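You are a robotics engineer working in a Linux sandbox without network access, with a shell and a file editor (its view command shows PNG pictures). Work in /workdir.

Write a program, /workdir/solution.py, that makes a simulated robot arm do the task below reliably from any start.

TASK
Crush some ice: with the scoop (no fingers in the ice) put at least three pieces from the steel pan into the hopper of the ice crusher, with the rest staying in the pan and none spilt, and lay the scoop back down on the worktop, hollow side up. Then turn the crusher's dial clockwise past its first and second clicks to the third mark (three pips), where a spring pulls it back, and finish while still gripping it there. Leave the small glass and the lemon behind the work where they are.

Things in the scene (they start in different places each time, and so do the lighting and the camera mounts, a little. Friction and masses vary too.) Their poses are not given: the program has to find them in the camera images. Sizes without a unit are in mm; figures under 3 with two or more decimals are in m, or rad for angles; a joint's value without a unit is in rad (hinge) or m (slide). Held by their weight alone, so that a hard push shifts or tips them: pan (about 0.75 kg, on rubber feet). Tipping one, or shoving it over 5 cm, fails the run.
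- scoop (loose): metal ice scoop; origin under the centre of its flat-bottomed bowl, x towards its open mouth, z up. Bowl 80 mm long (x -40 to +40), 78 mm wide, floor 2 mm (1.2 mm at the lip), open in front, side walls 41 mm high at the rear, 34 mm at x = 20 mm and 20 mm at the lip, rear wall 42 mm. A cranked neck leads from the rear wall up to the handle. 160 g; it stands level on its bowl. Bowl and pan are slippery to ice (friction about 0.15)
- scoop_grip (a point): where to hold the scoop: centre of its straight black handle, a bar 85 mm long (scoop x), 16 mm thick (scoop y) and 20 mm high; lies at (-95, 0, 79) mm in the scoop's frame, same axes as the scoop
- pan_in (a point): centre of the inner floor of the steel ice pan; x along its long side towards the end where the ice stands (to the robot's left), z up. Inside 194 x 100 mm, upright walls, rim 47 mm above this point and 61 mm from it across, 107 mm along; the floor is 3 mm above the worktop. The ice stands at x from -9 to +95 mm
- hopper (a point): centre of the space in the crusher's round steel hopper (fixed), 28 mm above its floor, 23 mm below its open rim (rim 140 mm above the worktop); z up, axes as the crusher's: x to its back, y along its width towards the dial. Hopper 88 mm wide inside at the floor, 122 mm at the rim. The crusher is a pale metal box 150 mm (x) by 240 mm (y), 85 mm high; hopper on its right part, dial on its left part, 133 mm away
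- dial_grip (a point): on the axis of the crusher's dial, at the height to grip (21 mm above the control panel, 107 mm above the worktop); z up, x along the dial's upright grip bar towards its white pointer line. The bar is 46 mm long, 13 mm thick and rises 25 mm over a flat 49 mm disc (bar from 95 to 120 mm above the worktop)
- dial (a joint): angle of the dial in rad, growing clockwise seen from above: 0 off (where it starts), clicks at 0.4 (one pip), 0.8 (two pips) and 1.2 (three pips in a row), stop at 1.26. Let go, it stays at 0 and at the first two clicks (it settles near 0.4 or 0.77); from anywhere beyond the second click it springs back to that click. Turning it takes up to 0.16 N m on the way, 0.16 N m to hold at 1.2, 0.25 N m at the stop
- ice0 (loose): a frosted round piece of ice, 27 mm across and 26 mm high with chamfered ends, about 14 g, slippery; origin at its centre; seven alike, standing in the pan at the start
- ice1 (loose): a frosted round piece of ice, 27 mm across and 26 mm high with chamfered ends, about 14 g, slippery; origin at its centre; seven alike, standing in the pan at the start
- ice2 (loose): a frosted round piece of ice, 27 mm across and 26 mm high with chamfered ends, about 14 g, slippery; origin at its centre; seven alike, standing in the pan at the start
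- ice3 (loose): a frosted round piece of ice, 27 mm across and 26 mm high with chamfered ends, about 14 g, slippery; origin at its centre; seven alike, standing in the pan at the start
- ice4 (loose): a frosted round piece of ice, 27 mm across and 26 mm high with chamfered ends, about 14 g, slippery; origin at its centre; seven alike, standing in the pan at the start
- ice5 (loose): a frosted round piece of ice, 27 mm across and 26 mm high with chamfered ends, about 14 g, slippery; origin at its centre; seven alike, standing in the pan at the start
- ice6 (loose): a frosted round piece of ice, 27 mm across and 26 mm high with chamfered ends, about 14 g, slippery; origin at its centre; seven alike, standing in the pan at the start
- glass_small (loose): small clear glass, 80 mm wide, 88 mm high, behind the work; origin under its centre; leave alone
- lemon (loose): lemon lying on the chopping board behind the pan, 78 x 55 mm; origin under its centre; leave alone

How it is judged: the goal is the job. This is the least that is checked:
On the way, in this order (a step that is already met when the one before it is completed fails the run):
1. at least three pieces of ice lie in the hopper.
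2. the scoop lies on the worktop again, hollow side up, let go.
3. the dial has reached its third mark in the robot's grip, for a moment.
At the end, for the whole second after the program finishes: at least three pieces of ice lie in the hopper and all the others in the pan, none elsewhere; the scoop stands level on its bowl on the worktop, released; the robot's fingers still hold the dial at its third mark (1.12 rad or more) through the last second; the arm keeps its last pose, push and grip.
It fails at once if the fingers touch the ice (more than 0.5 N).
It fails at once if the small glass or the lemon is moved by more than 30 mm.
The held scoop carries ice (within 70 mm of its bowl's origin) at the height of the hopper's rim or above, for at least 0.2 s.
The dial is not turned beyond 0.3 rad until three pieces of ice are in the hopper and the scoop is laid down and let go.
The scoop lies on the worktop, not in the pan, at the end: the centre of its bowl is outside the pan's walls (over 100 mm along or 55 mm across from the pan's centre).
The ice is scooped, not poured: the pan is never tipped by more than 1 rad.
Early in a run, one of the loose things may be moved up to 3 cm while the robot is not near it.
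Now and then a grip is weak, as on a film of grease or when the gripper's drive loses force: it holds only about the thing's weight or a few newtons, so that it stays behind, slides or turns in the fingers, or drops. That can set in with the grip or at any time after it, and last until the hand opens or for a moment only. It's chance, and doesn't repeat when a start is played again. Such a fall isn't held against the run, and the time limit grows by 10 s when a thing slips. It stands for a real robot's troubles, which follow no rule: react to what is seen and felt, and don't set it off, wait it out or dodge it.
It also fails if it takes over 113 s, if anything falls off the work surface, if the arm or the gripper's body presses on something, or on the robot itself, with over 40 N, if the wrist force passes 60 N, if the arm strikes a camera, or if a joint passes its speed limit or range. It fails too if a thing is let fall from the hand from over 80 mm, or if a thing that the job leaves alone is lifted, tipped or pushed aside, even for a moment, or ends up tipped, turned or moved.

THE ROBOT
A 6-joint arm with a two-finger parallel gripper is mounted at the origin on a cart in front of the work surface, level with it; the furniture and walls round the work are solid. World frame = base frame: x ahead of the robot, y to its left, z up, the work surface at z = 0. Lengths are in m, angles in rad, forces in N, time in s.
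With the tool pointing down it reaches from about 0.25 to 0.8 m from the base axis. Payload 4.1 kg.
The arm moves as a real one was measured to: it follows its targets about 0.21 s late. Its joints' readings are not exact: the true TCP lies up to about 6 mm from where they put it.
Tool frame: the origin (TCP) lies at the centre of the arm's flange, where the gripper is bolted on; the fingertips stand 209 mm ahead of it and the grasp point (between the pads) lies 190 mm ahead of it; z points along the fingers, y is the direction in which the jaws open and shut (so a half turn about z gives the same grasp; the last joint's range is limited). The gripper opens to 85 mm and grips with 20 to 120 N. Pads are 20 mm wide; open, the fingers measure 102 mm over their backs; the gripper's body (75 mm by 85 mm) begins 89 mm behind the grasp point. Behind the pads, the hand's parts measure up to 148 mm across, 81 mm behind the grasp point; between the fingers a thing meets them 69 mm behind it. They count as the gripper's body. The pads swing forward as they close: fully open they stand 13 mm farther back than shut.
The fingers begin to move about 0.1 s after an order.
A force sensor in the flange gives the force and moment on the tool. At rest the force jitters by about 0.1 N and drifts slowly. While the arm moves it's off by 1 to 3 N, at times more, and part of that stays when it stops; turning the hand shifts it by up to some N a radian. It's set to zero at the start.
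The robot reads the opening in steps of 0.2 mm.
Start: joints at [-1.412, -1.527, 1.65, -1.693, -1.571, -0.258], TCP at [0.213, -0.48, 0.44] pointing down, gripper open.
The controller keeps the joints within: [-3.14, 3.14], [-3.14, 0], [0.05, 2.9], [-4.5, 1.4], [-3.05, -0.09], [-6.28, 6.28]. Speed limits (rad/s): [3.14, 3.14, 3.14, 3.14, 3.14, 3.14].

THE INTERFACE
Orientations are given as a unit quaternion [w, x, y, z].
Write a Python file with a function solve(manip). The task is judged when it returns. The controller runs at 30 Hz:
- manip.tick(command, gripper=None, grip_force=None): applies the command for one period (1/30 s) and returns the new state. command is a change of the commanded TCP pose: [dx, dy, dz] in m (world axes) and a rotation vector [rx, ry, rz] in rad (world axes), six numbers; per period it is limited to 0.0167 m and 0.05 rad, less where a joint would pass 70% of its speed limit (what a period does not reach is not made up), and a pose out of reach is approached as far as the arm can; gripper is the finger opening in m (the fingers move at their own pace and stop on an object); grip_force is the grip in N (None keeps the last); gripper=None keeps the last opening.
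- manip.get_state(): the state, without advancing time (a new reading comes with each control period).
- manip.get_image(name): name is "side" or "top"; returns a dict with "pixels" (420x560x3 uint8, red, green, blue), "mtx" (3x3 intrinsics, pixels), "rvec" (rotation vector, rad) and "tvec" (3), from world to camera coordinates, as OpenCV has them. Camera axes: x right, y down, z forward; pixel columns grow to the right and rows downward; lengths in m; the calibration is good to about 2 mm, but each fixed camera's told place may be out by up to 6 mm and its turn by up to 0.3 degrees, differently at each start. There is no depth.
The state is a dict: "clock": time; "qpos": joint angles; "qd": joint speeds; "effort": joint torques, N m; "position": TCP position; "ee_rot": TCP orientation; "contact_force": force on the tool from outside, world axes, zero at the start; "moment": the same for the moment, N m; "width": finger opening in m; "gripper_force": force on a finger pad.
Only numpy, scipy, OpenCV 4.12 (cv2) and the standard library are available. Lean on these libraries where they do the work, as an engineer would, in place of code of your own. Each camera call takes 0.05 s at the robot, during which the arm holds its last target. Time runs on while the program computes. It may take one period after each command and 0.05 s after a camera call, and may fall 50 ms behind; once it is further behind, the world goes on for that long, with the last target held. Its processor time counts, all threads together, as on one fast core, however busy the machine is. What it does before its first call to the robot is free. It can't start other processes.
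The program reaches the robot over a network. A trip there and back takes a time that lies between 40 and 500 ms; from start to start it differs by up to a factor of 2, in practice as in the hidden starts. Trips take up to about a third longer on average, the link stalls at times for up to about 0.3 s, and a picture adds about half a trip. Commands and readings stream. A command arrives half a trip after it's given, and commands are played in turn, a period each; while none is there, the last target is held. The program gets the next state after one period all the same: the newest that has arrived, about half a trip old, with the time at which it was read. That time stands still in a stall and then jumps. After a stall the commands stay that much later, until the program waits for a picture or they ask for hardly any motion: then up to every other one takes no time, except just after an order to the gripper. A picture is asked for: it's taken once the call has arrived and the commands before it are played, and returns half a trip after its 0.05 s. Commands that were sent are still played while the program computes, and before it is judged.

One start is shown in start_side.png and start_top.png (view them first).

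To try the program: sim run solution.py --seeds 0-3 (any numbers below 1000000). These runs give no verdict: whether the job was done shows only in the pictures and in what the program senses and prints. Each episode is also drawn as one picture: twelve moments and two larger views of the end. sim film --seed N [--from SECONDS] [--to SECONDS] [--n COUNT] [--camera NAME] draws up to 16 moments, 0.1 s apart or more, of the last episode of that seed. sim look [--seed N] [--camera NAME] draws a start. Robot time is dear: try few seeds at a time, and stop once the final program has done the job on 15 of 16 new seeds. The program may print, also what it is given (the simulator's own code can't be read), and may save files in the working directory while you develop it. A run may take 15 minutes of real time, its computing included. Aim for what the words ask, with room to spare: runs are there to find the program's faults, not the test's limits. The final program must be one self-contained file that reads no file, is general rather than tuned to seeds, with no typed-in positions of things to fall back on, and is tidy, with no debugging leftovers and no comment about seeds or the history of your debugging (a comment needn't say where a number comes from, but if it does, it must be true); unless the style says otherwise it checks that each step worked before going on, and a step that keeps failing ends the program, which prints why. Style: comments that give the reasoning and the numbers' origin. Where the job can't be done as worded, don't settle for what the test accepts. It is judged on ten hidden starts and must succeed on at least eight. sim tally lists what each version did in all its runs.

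View /workdir/start_side.png

View /workdir/start_top.png

```bash
cd /workdir; ls -la; sim --help; sim run --help; sim look --help; sim film --help; nproc; python3 -V; python3 -c "import scipy, numpy, cv2; print(scipy.__version__, numpy.__version__)"; pip list 2>/dev/null
```

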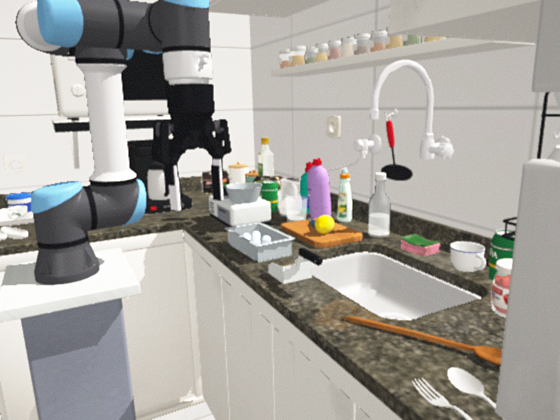

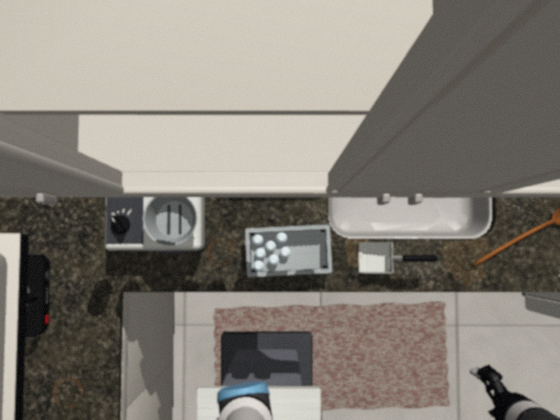

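```text
total 752
drwxr-xr-x  3 agent agent   4096 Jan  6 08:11 .
drwxr-xr-x 23 root  root    4096 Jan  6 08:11 ..
drwxr-xr-x  2 agent agent   4096 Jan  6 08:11 pics
-rw-r--r--  1 agent agent 387513 Jan  1  1970 start_side.png
-rw-r--r--  1 agent agent 366728 Jan  1  1970 start_top.png
usage: sim [-h] {run,look,film,tally} ...

positional arguments:
  {run,look,film,tally}

options:
  -h, --help            show this help message and exit
usage: sim run [-h] [--seeds SEEDS] [--film] program

positional arguments:
  program

options:
  -h, --help     show this help message and exit
  --seeds SEEDS
  --film
usage: sim look [-h] [--seed SEED] [--camera CAMERA]

options:
  -h, --help       show this help message and exit
  --seed SEED
  --camera CAMERA
usage: sim film [-h] [--seed SEED] [--from START] [--to STOP] [--n N]
                [--camera CAMERA]

options:
  -h, --help       show this help message and exit
  --seed SEED
  --from START
  --to STOP
  --n N
  --camera CAMERA
4
Python 3.13.15
1.16.1 2.3.5
```

```bash
cd /workdir; for s in 0 1 2 3; do sim look --seed $s; done; ls -la pics; sim tally
python3 -c "
import cv2
a=cv2.imread('start_top.png');print(a.shape)
cv2.imwrite('/tmp/a.png',cv2.resize(a[170:310,90:460],None,fx=4,fy=4,interpolation=cv2.INTER_CUBIC))
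a=cv2.imread('start_side.png')
cv2.imwrite('/tmp/b.png',cv2.resize(a[150:310,180:400],None,fx=6,fy=6,interpolation=cv2.INTER_CUBIC))
"
```

View /tmp/a.png

View /tmp/b.png

```text
picture: /workdir/pics/look_1.png
picture: /workdir/pics/look_2.png
picture: /workdir/pics/look_3.png
picture: /workdir/pics/look_4.png
total 1568
drwxr-xr-x 2 agent agent   4096 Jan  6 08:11 .
drwxr-xr-x 3 agent agent   4096 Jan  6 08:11 ..
-rw-r--r-- 1 agent agent 395764 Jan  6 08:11 look_1.png
-rw-r--r-- 1 agent agent 397592 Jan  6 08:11 look_2.png
-rw-r--r-- 1 agent agent 394298 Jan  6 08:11 look_3.png
-rw-r--r-- 1 agent agent 400161 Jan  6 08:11 look_4.png
no runs yet
(420, 560, 3)
```

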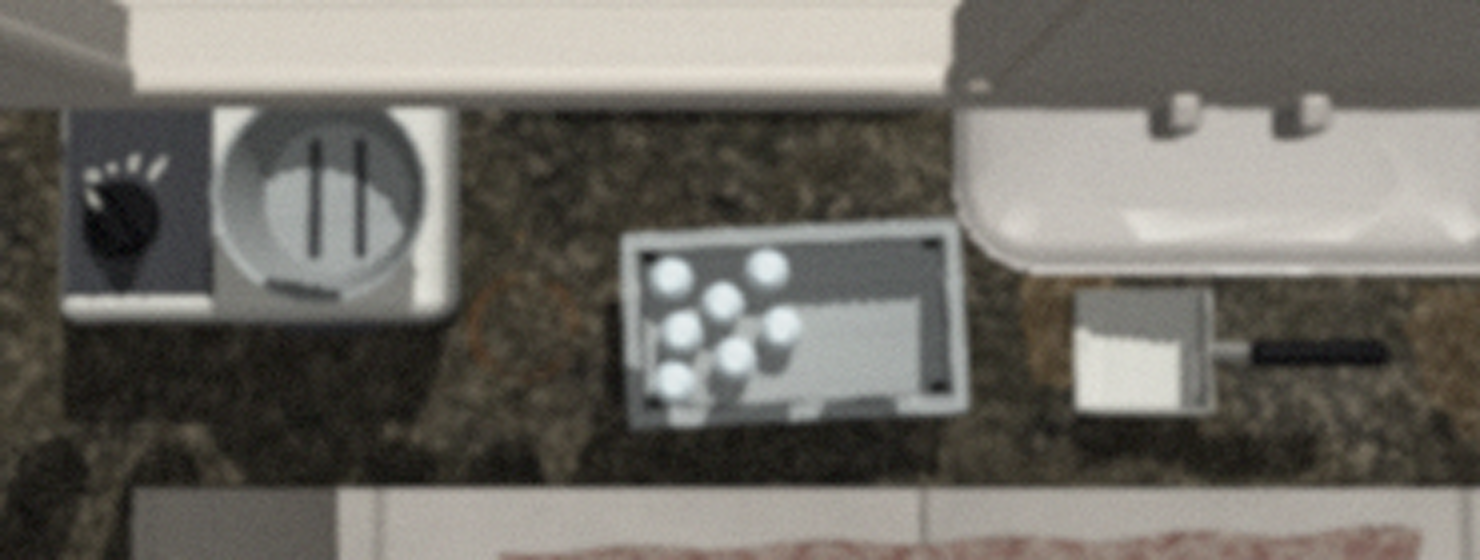

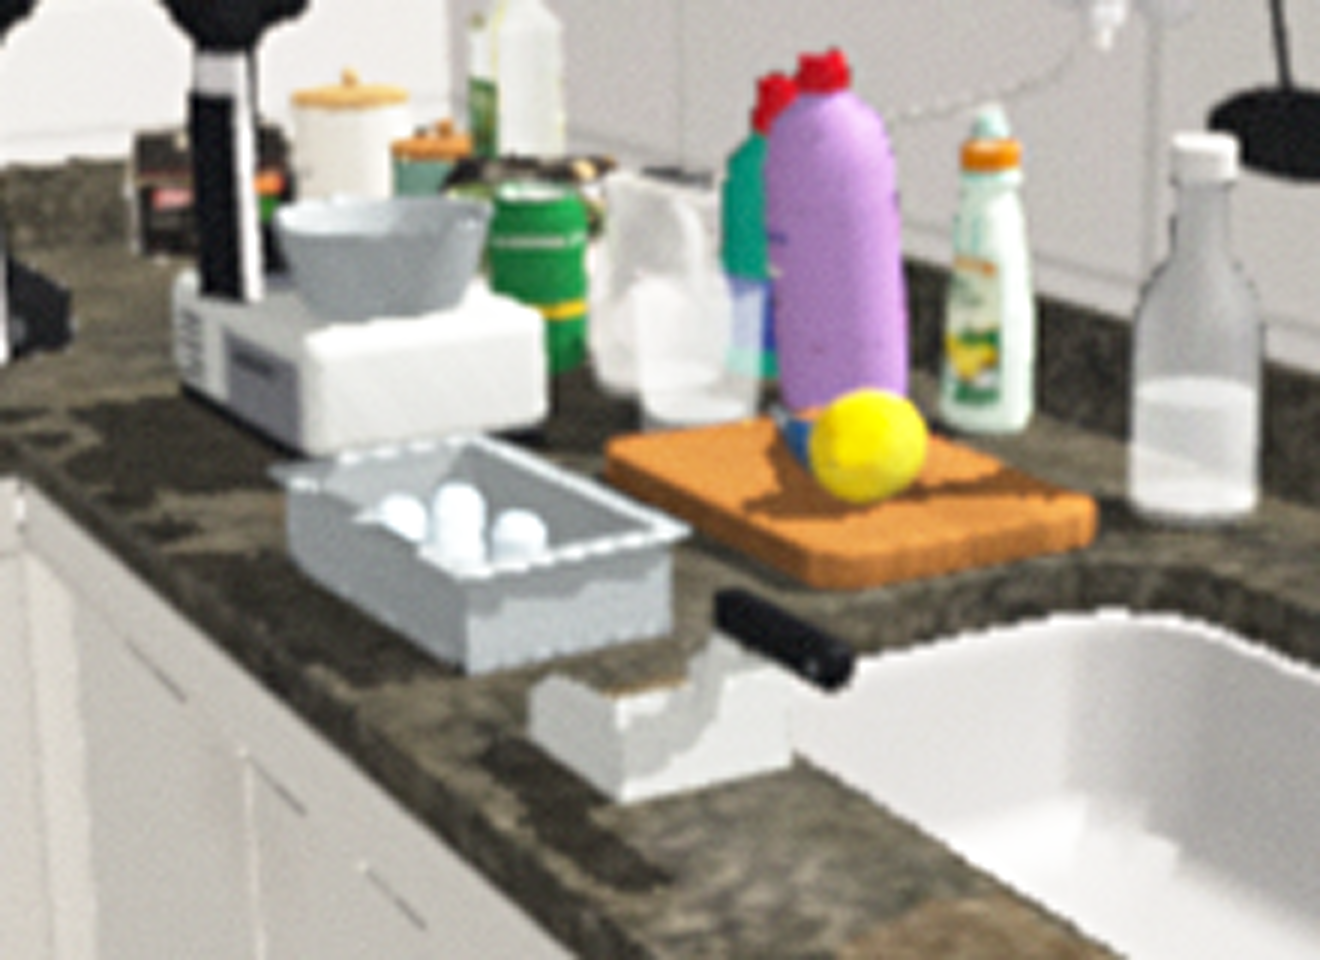

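```bash
cd /workdir; mkdir -p data; cat > probe.py <<'E'
import numpy as np, pickle, time, os
def solve(manip):
    s=manip.get_state(); print(s)
    d={'s':s,'top':[],'side':[]}
    for n in ['top','top','side','top']:
        d[n].append(manip.get_image(n)); print(n,manip.get_state()['clock'])
    for n in ['top','side']:
        print({k:v for k,v in d[n][0].items() if k!='pixels'})
    for i in range(6): print(manip.tick([0]*6)['clock'])
    k=len(os.listdir('data'))
    pickle.dump(d,open('data/p%d_%d.pkl'%(k,np.random.default_rng().integers(1e6)),'wb'))
E
time sim run probe.py --seeds 0-5; ls data pics
```

```text
seed 0: ran (2.89 s)
  peaks (forces smoothed over 0.04 s; joint_speed as a share of its limit): {'wrist_N': 0.01, 'joint_speed': 0.0}
  printed:
    {'clock': 0.0, 'qpos': array([-1.4121  , -1.527108,  1.649604, -1.6932  , -1.5708  , -0.258108]), 'qd': array([ 4.66442060e-04,  2.17361446e-05,  1.22680487e-04, -1.32334306e-03,
            3.70665009e-04, -3.83312813e-04]), 'effort': array([ 1.70152379e-02, -2.50497382e+01, -2.29865529e+01, -2.55049826e+00,
           -4.58421161e-03,  8.33996845e-03]), 'position': array([ 0.21253475, -0.48006032,  0.43966081]), 'ee_rot': array([-3.29914426e-05,  8.38105136e-01, -5.45508733e-01, -3.23418782e-05]), 'contact_force': array([0., 0., 0.]), 'moment': array([-5.33934054e-05, -7.51262272e-04,  4.54446361e-04]), 'gripper_force': 0.0, 'width': 0.085478}
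    top 0.225
    top 0.575
    side 0.875
    top 1.175
    {'mtx': array([[536.0304449 ,   0.        , 280.14029605],
           [  0.        , 536.0304449 , 208.79571431],
           [  0.        ,   0.        ,   1.        ]]), 'rvec': array([ 2.19240645, -2.18641811,  0.07201437]), 'tvec': array([-0.02658435,  0.62647221,  1.36967525])}
    {'mtx': array([[438.55364323,   0.        , 279.38435294],
           [  0.        , 438.55364323, 214.31803682],
           [  0.        ,   0.        ,   1.        ]]), 'rvec': array([ 1.75585466, -0.47083256,  0.33925889]), 'tvec': array([-0.55304758,  0.16372428,  1.09720709])}
    1.2083
    1.2583
    1.3
    1.3333
    1.3667
    1.3833
seed 1: ran (2.67 s)
  peaks (forces smoothed over 0.04 s; joint_speed as a share of its limit): {'wrist_N': 0.01, 'joint_speed': 0.0}
  printed:
    {'clock': 0.0, 'qpos': array([-1.4121  , -1.527096,  1.649604, -1.6932  , -1.5708  , -0.258096]), 'qd': array([ 3.82391308e-05,  3.23589346e-04,  2.14008790e-04, -1.09140187e-03,
            1.56222010e-03,  1.56980949e-04]), 'effort': array([ 2.14667929e-02, -2.50766568e+01, -2.29763930e+01, -2.54744970e+00,
            1.80999223e-02,  1.92450609e-02]), 'position': array([ 0.21253527, -0.4800636 ,  0.43965471]), 'ee_rot': array([-3.74394222e-05,  8.38101863e-01, -5.45513762e-01, -3.63687064e-05]), 'contact_force': array([0., 0., 0.]), 'moment': array([0.00870756, 0.0058047 , 0.0032811 ]), 'gripper_force': 0.0, 'width': 0.085478}
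    top 0.1833
    top 0.45
    side 0.7333
    top 0.9917
    {'mtx': array([[536.0304449 ,   0.        , 280.14029605],
           [  0.        , 536.0304449 , 208.79571431],
           [  0.        ,   0.        ,   1.        ]]), 'rvec': array([ 2.18308342, -2.22539142,  0.05062543]), 'tvec': array([-0.03139447,  0.59296027,  1.37998693])}
    {'mtx': array([[438.55364323,   0.        , 279.38435294],
           [  0.        , 438.55364323, 214.31803682],
           [  0.        ,   0.        ,   1.        ]]), 'rvec': array([ 1.79335855, -0.46189723,  0.33779808]), 'tvec': array([-0.56110641,  0.1444368 ,  1.0992546 ])}
    1.0417
    1.075
    1.1
    1.1333
    1.1667
    1.2083
seed 2: ran (3.2 s)
  peaks (forces smoothed over 0.04 s; joint_speed as a share of its limit): {'wrist_N': 0.01, 'joint_speed': 0.0}
  printed:
    {'clock': 0.0, 'qpos': array([-1.412088, -1.527096,  1.649604, -1.6932  , -1.5708  , -0.258096]), 'qd': array([-3.89793690e-05, -6.30183361e-05,  1.13654959e-03, -8.42215838e-04,
            1.26218119e-03, -8.38625975e-04]), 'effort': array([ 1.70889825e-02, -2.50947517e+01, -2.29873552e+01, -2.55090749e+00,
           -2.72153991e-03, -1.46581779e-02]), 'position': array([ 0.21254104, -0.48006105,  0.43965471]), 'ee_rot': array([-3.74392040e-05,  8.38105136e-01, -5.45508733e-01, -3.63689310e-05]), 'contact_force': array([0., 0., 0.]), 'moment': array([-0.00013367,  0.00126502,  0.00095394]), 'gripper_force': 0.0, 'width': 0.085478}
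    top 0.2917
    top 0.675
    side 1.075
    top 1.45
    {'mtx': array([[536.0304449 ,   0.        , 280.14029605],
           [  0.        , 536.0304449 , 208.79571431],
           [  0.        ,   0.        ,   1.        ]]), 'rvec': array([ 2.15560502, -2.2202977 ,  0.06345132]), 'tvec': array([-0.01904392,  0.61154688,  1.3965772 ])}
    {'mtx': array([[438.55364323,   0.        , 279.38435294],
           [  0.        , 438.55364323, 214.31803682],
           [  0.        ,   0.        ,   1.        ]]), 'rvec': array([ 1.75830718, -0.45338918,  0.33207779]), 'tvec': array([-0.55803804,  0.1813643 ,  1.0988983 ])}
    1.475
    1.5083
    1.575
    1.6
    1.6333
    1.675
seed 3: ran (3.05 s)
  peaks (forces smoothed over 0.04 s; joint_speed as a share of its limit): {'wrist_N': 0.01, 'joint_speed': 0.0}
  printed:
    {'clock': 0.0, 'qpos': array([-1.4121  , -1.527096,  1.649604, -1.6932  , -1.570788, -0.258096]), 'qd': array([-0.00014095,  0.00052382,  0.00081055, -0.00071895,  0.00076465,
           -0.00069321]), 'effort': array([-9.22085161e-05, -2.51251530e+01, -2.29919798e+01, -2.52787717e+00,
            6.96536850e-03, -2.81503910e-03]), 'position': array([ 0.21253646, -0.48006341,  0.43965471]), 'ee_rot': array([-4.14660524e-05,  8.38101863e-01, -5.45513762e-01, -3.19205327e-05]), 'contact_force': array([0., 0., 0.]), 'moment': array([-0.00685498,  0.00107368,  0.00522572]), 'gripper_force': 0.0, 'width': 0.085478}
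    top 0.25
    top 0.6
    side 0.9917
    top 1.325
    {'mtx': array([[536.0304449 ,   0.        , 280.14029605],
           [  0.        , 536.0304449 , 208.79571431],
           [  0.        ,   0.        ,   1.        ]]), 'rvec': array([ 2.18211745, -2.20976513,  0.04911738]), 'tvec': array([-0.03043868,  0.6061516 ,  1.3993334 ])}
    {'mtx': array([[438.55364323,   0.        , 279.38435294],
           [  0.        , 438.55364323, 214.31803682],
           [  0.        ,   0.        ,   1.        ]]), 'rvec': array([ 1.78918898, -0.42755767,  0.37383466]), 'tvec': array([-0.56117373,  0.12694957,  1.10619399])}
    1.375
    1.4083
    1.4333
    1.475
    1.5083
    1.5333
seed 4: ran (2.77 s)
  peaks (forces smoothed over 0.04 s; joint_speed as a share of its limit): {'wrist_N': 0.01, 'joint_speed': 0.0}
  printed:
    {'clock': 0.0, 'qpos': array([-1.4121  , -1.527096,  1.649604, -1.6932  , -1.5708  , -0.258096]), 'qd': array([ 8.91216190e-05,  3.61063911e-04,  5.66652375e-04, -1.34202929e-03,
            6.01179820e-04, -2.36018170e-04]), 'effort': array([ 1.35089869e-02, -2.51106792e+01, -2.29920718e+01, -2.54276689e+00,
           -2.10799221e-02, -1.11045595e-02]), 'position': array([ 0.21253527, -0.4800636 ,  0.43965471]), 'ee_rot': array([-3.74394222e-05,  8.38101863e-01, -5.45513762e-01, -3.63687064e-05]), 'contact_force': array([0., 0., 0.]), 'moment': array([ 0.00121602, -0.00227436,  0.01064289]), 'gripper_force': 0.0, 'width': 0.085478}
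    top 0.2167
    top 0.4667
    side 0.7833
    top 1.05
    {'mtx': array([[536.0304449 ,   0.        , 280.14029605],
           [  0.        , 536.0304449 , 208.79571431],
           [  0.        ,   0.        ,   1.        ]]), 'rvec': array([ 2.15500174, -2.22669351,  0.08111241]), 'tvec': array([-0.02659451,  0.63206337,  1.36003236])}
    {'mtx': array([[438.55364323,   0.        , 279.38435294],
           [  0.        , 438.55364323, 214.31803682],
           [  0.        ,   0.        ,   1.        ]]), 'rvec': array([ 1.77709904, -0.44252289,  0.37572894]), 'tvec': array([-0.57234277,  0.15345155,  1.09102733])}
    1.0833
    1.1
    1.1333
    1.1833
    1.2167
    1.2417
seed 5: ran (2.7 s)
  peaks (forces smoothed over 0.04 s; joint_speed as a share of its limit): {'wrist_N': 0.01, 'joint_speed': 0.0}
  printed:
    {'clock': 0.0, 'qpos': array([-1.4121  , -1.527108,  1.649604, -1.693212, -1.5708  , -0.258108]), 'qd': array([ 0.00032506,  0.00086794,  0.0004409 , -0.0016183 ,  0.00107782,
           -0.00039305]), 'effort': array([ 1.55394947e-02, -2.51483026e+01, -2.30126328e+01, -2.53330539e+00,
           -2.65895121e-02,  9.68581284e-03]), 'position': array([ 0.21253494, -0.48006151,  0.43966201]), 'ee_rot': array([-2.85432447e-05,  8.38105137e-01, -5.45508734e-01, -2.83152747e-05]), 'contact_force': array([0., 0., 0.]), 'moment': array([-0.01024262, -0.00360244, -0.00087384]), 'gripper_force': 0.0, 'width': 0.085478}
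    top 0.1167
    top 0.5417
    side 0.8083
    top 1.05
    {'mtx': array([[536.0304449 ,   0.        , 280.14029605],
           [  0.        , 536.0304449 , 208.79571431],
           [  0.        ,   0.        ,   1.        ]]), 'rvec': array([ 2.16422836, -2.20747089,  0.08278126]), 'tvec': array([-0.02854618,  0.61648897,  1.38815027])}
    {'mtx': array([[438.55364323,   0.        , 279.38435294],
           [  0.        , 438.55364323, 214.31803682],
           [  0.        ,   0.        ,   1.        ]]), 'rvec': array([ 1.76782028, -0.43920145,  0.3154093 ]), 'tvec': array([-0.5450353 ,  0.16274321,  1.11040252])}
    1.0833
    1.1167
    1.1583
    1.1833
    1.225
    1.2583
seed 0 drawn, picture: /workdir/pics/film_6_0.png
seed 1 drawn, picture: /workdir/pics/film_6_1.png
seed 2 drawn, picture: /workdir/pics/film_6_2.png
seed 3 drawn, picture: /workdir/pics/film_6_3.png
seed 4 drawn, picture: /workdir/pics/film_6_4.png
seed 5 drawn, picture: /workdir/pics/film_6_5.png
6 run
data:
p0_728604.pkl
p1_32539.pkl
p2_38502.pkl
p3_659254.pkl
p4_617416.pkl
p5_184354.pkl

pics:
film_6_0.png
film_6_1.png
film_6_2.png
film_6_3.png
film_6_4.png
film_6_5.png
look_1.png
look_2.png
look_3.png
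look_4.png

real	0m31.549s
user	0m0.030s
sys	0m0.000s
```

```bash
cd /workdir; cat > lib.py <<'E'
import numpy as np, cv2, pickle, glob
def load(i): return pickle.load(open(glob.glob('data/p%d_*'%i)[0],'rb'))
def ortho(im,z,x0=0.25,x1=0.62,y0=-0.5,y1=0.55,res=0.001):
    xs=np.arange(x1,x0,-res); ys=np.arange(y1,y0,-res)
    X,Y=np.meshgrid(xs,ys,indexing='ij')
    R=cv2.Rodrigues(im['rvec'])[0]
    P=np.stack([X,Y,np.full_like(X,z)],-1)@R.T+im['tvec']
    uv=P@im['mtx'].T; uv=(uv[...,:2]/uv[...,2:]).astype(np.float32)
    return cv2.remap(im['pixels'][...,::-1].copy(),uv[...,0],uv[...,1],cv2.INTER_CUBIC)
E
python3 -c "
from lib import *
o=[]
for i in range(6):
    d=load(i)
    for n in ['top','side']:
        im=d[n][0];R=cv2.Rodrigues(im['rvec'])[0];print(n,-R.T@im['tvec'],R[2])
    a=ortho(d['top'][0],0.05,x0=.28,x1=.60)
    for y in np.arange(-.4,.55,.1):
        cv2.putText(a,'%.1f'%y,(int((.55-y)*1000),315),0,.4,(0,255,255));cv2.line(a,(int((.55-y)*1000),300),(int((.55-y)*1000),320),(0,255,255))
    for x in [.3,.4,.5]: cv2.putText(a,'-%.1f'%x,(0,int((.6-x)*1000)+4),0,.4,(0,255,255))
    o.append(a)
cv2.imwrite('/tmp/a.png',np.hstack([np.vstack(o[:3]),np.vstack(o[3:])]))
"
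```

View /tmp/a.png

View /workdir/pics/film_6_0.png

```text
top [ 0.53698466 -0.03367958  1.40266338] [ 0.03970422 -0.00653019 -0.99919014]
side [ 0.01052552 -1.16784097  0.4243816 ] [ 0.45692535  0.84925361 -0.26455155]
top [ 0.52325659 -0.04120415  1.43153235] [ 0.06179132  0.00288996 -0.99808491]
side [ 0.0156046  -1.17289362  0.41946868] [ 0.45428764  0.8605116  -0.23052664]
top [ 0.53720843 -0.02298899  1.40714713] [ 0.06427616 -0.00135395 -0.99793123]
side [-0.00705678 -1.17283258  0.40117904] [ 0.46686649  0.85335797 -0.23198243]
top [ 0.5385069  -0.04163027  1.42644926] [ 0.04754459  0.0025201  -0.99886594]
side [-0.00744279 -1.17535035  0.41616518] [ 0.4642244   0.84970962 -0.24997855]
top [ 0.53917474 -0.03547286  1.39926112] [ 0.06637751 -0.00853253 -0.9977581 ]
side [-4.57348792e-04 -1.16657057e+00  4.24943690e-01] [ 0.47348711  0.84689934 -0.24201543]
top [ 0.51359386 -0.03528833  1.42926932] [ 0.07245999 -0.00386159 -0.99736384]
side [ 0.02148135 -1.17803497  0.41026183] [ 0.43637168  0.86793382 -0.23721435]
```

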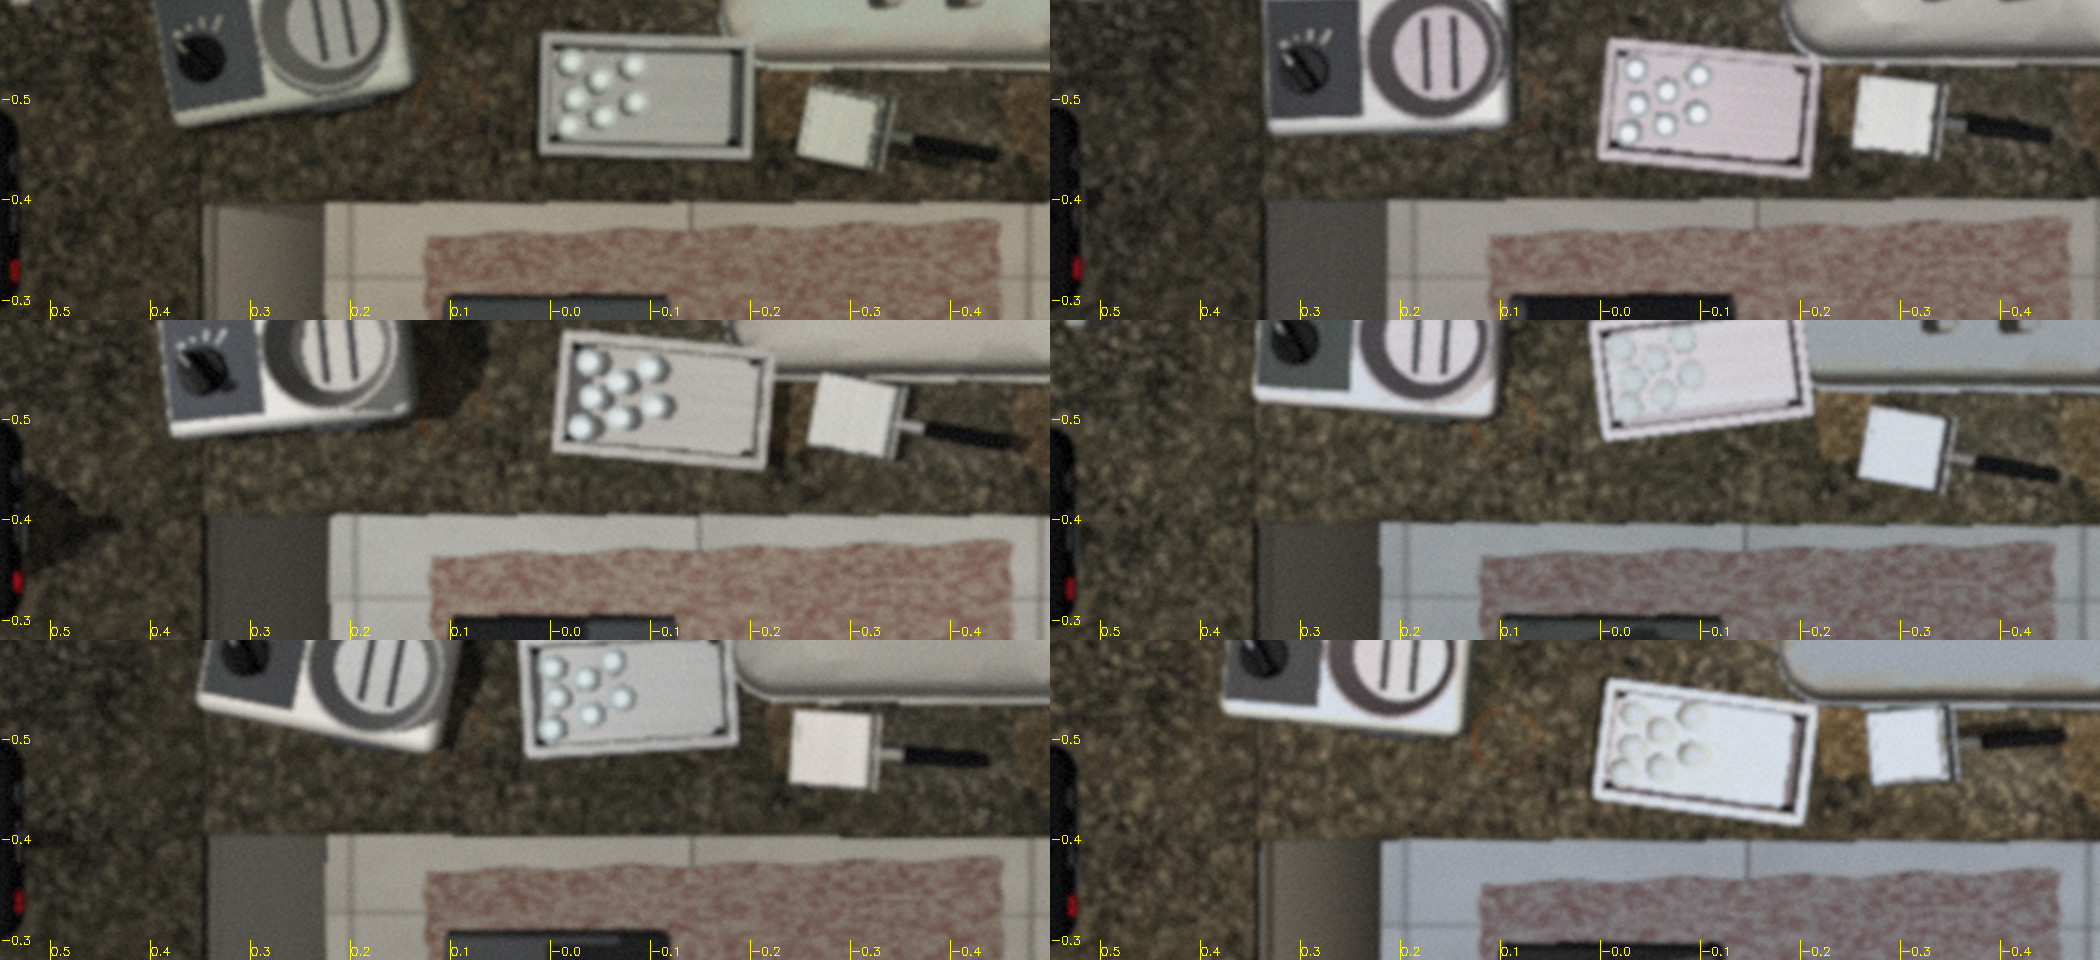

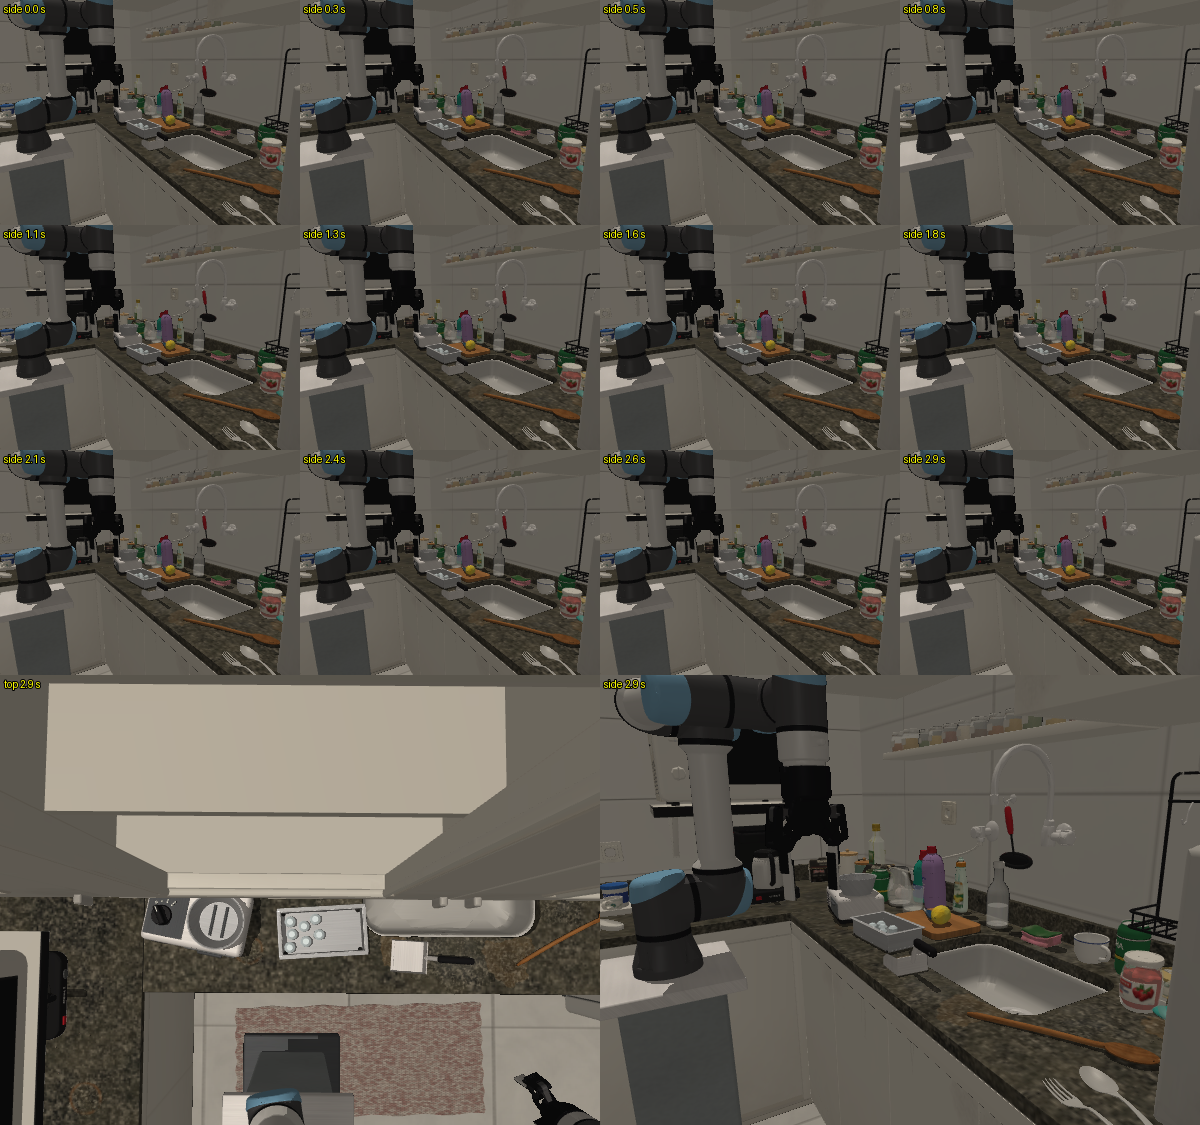

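```bash
cd /workdir; python3 -c "
from lib import *
o=[];s=[]
for i in range(6):
    d=load(i)
    a=ortho(d['top'][0],0.12,x0=.42,x1=.70,y0=-.45,y1=.45)
    for x in [.5,.6,.65]: cv2.putText(a,'-%.2f'%x,(0,int((.7-x)*1000)+4),0,.4,(0,255,255))
    o.append(a)
    s.append(cv2.resize(d['side'][0]['pixels'][160:300,180:350,::-1],None,fx=4,fy=4,interpolation=cv2.INTER_CUBIC))
cv2.imwrite('/tmp/a.png',np.hstack([np.vstack(o[:3]),np.vstack(o[3:])]))
cv2.imwrite('/tmp/b.png',np.vstack([np.hstack(s[:3]),np.hstack(s[3:])]))
d=load(3)
print([np.std(d['top'][0]['pixels'].astype(float)-d['top'][1]['pixels'])/1.414 for d in map(load,range(6))])
"
```

View /tmp/a.png

View /tmp/b.png

```text
[np.float64(2.4368862158331472), np.float64(2.4113319973092224), np.float64(2.4270665990464115), np.float64(2.445049784171738), np.float64(2.405858679536181), np.float64(2.4249312498077087)]
```

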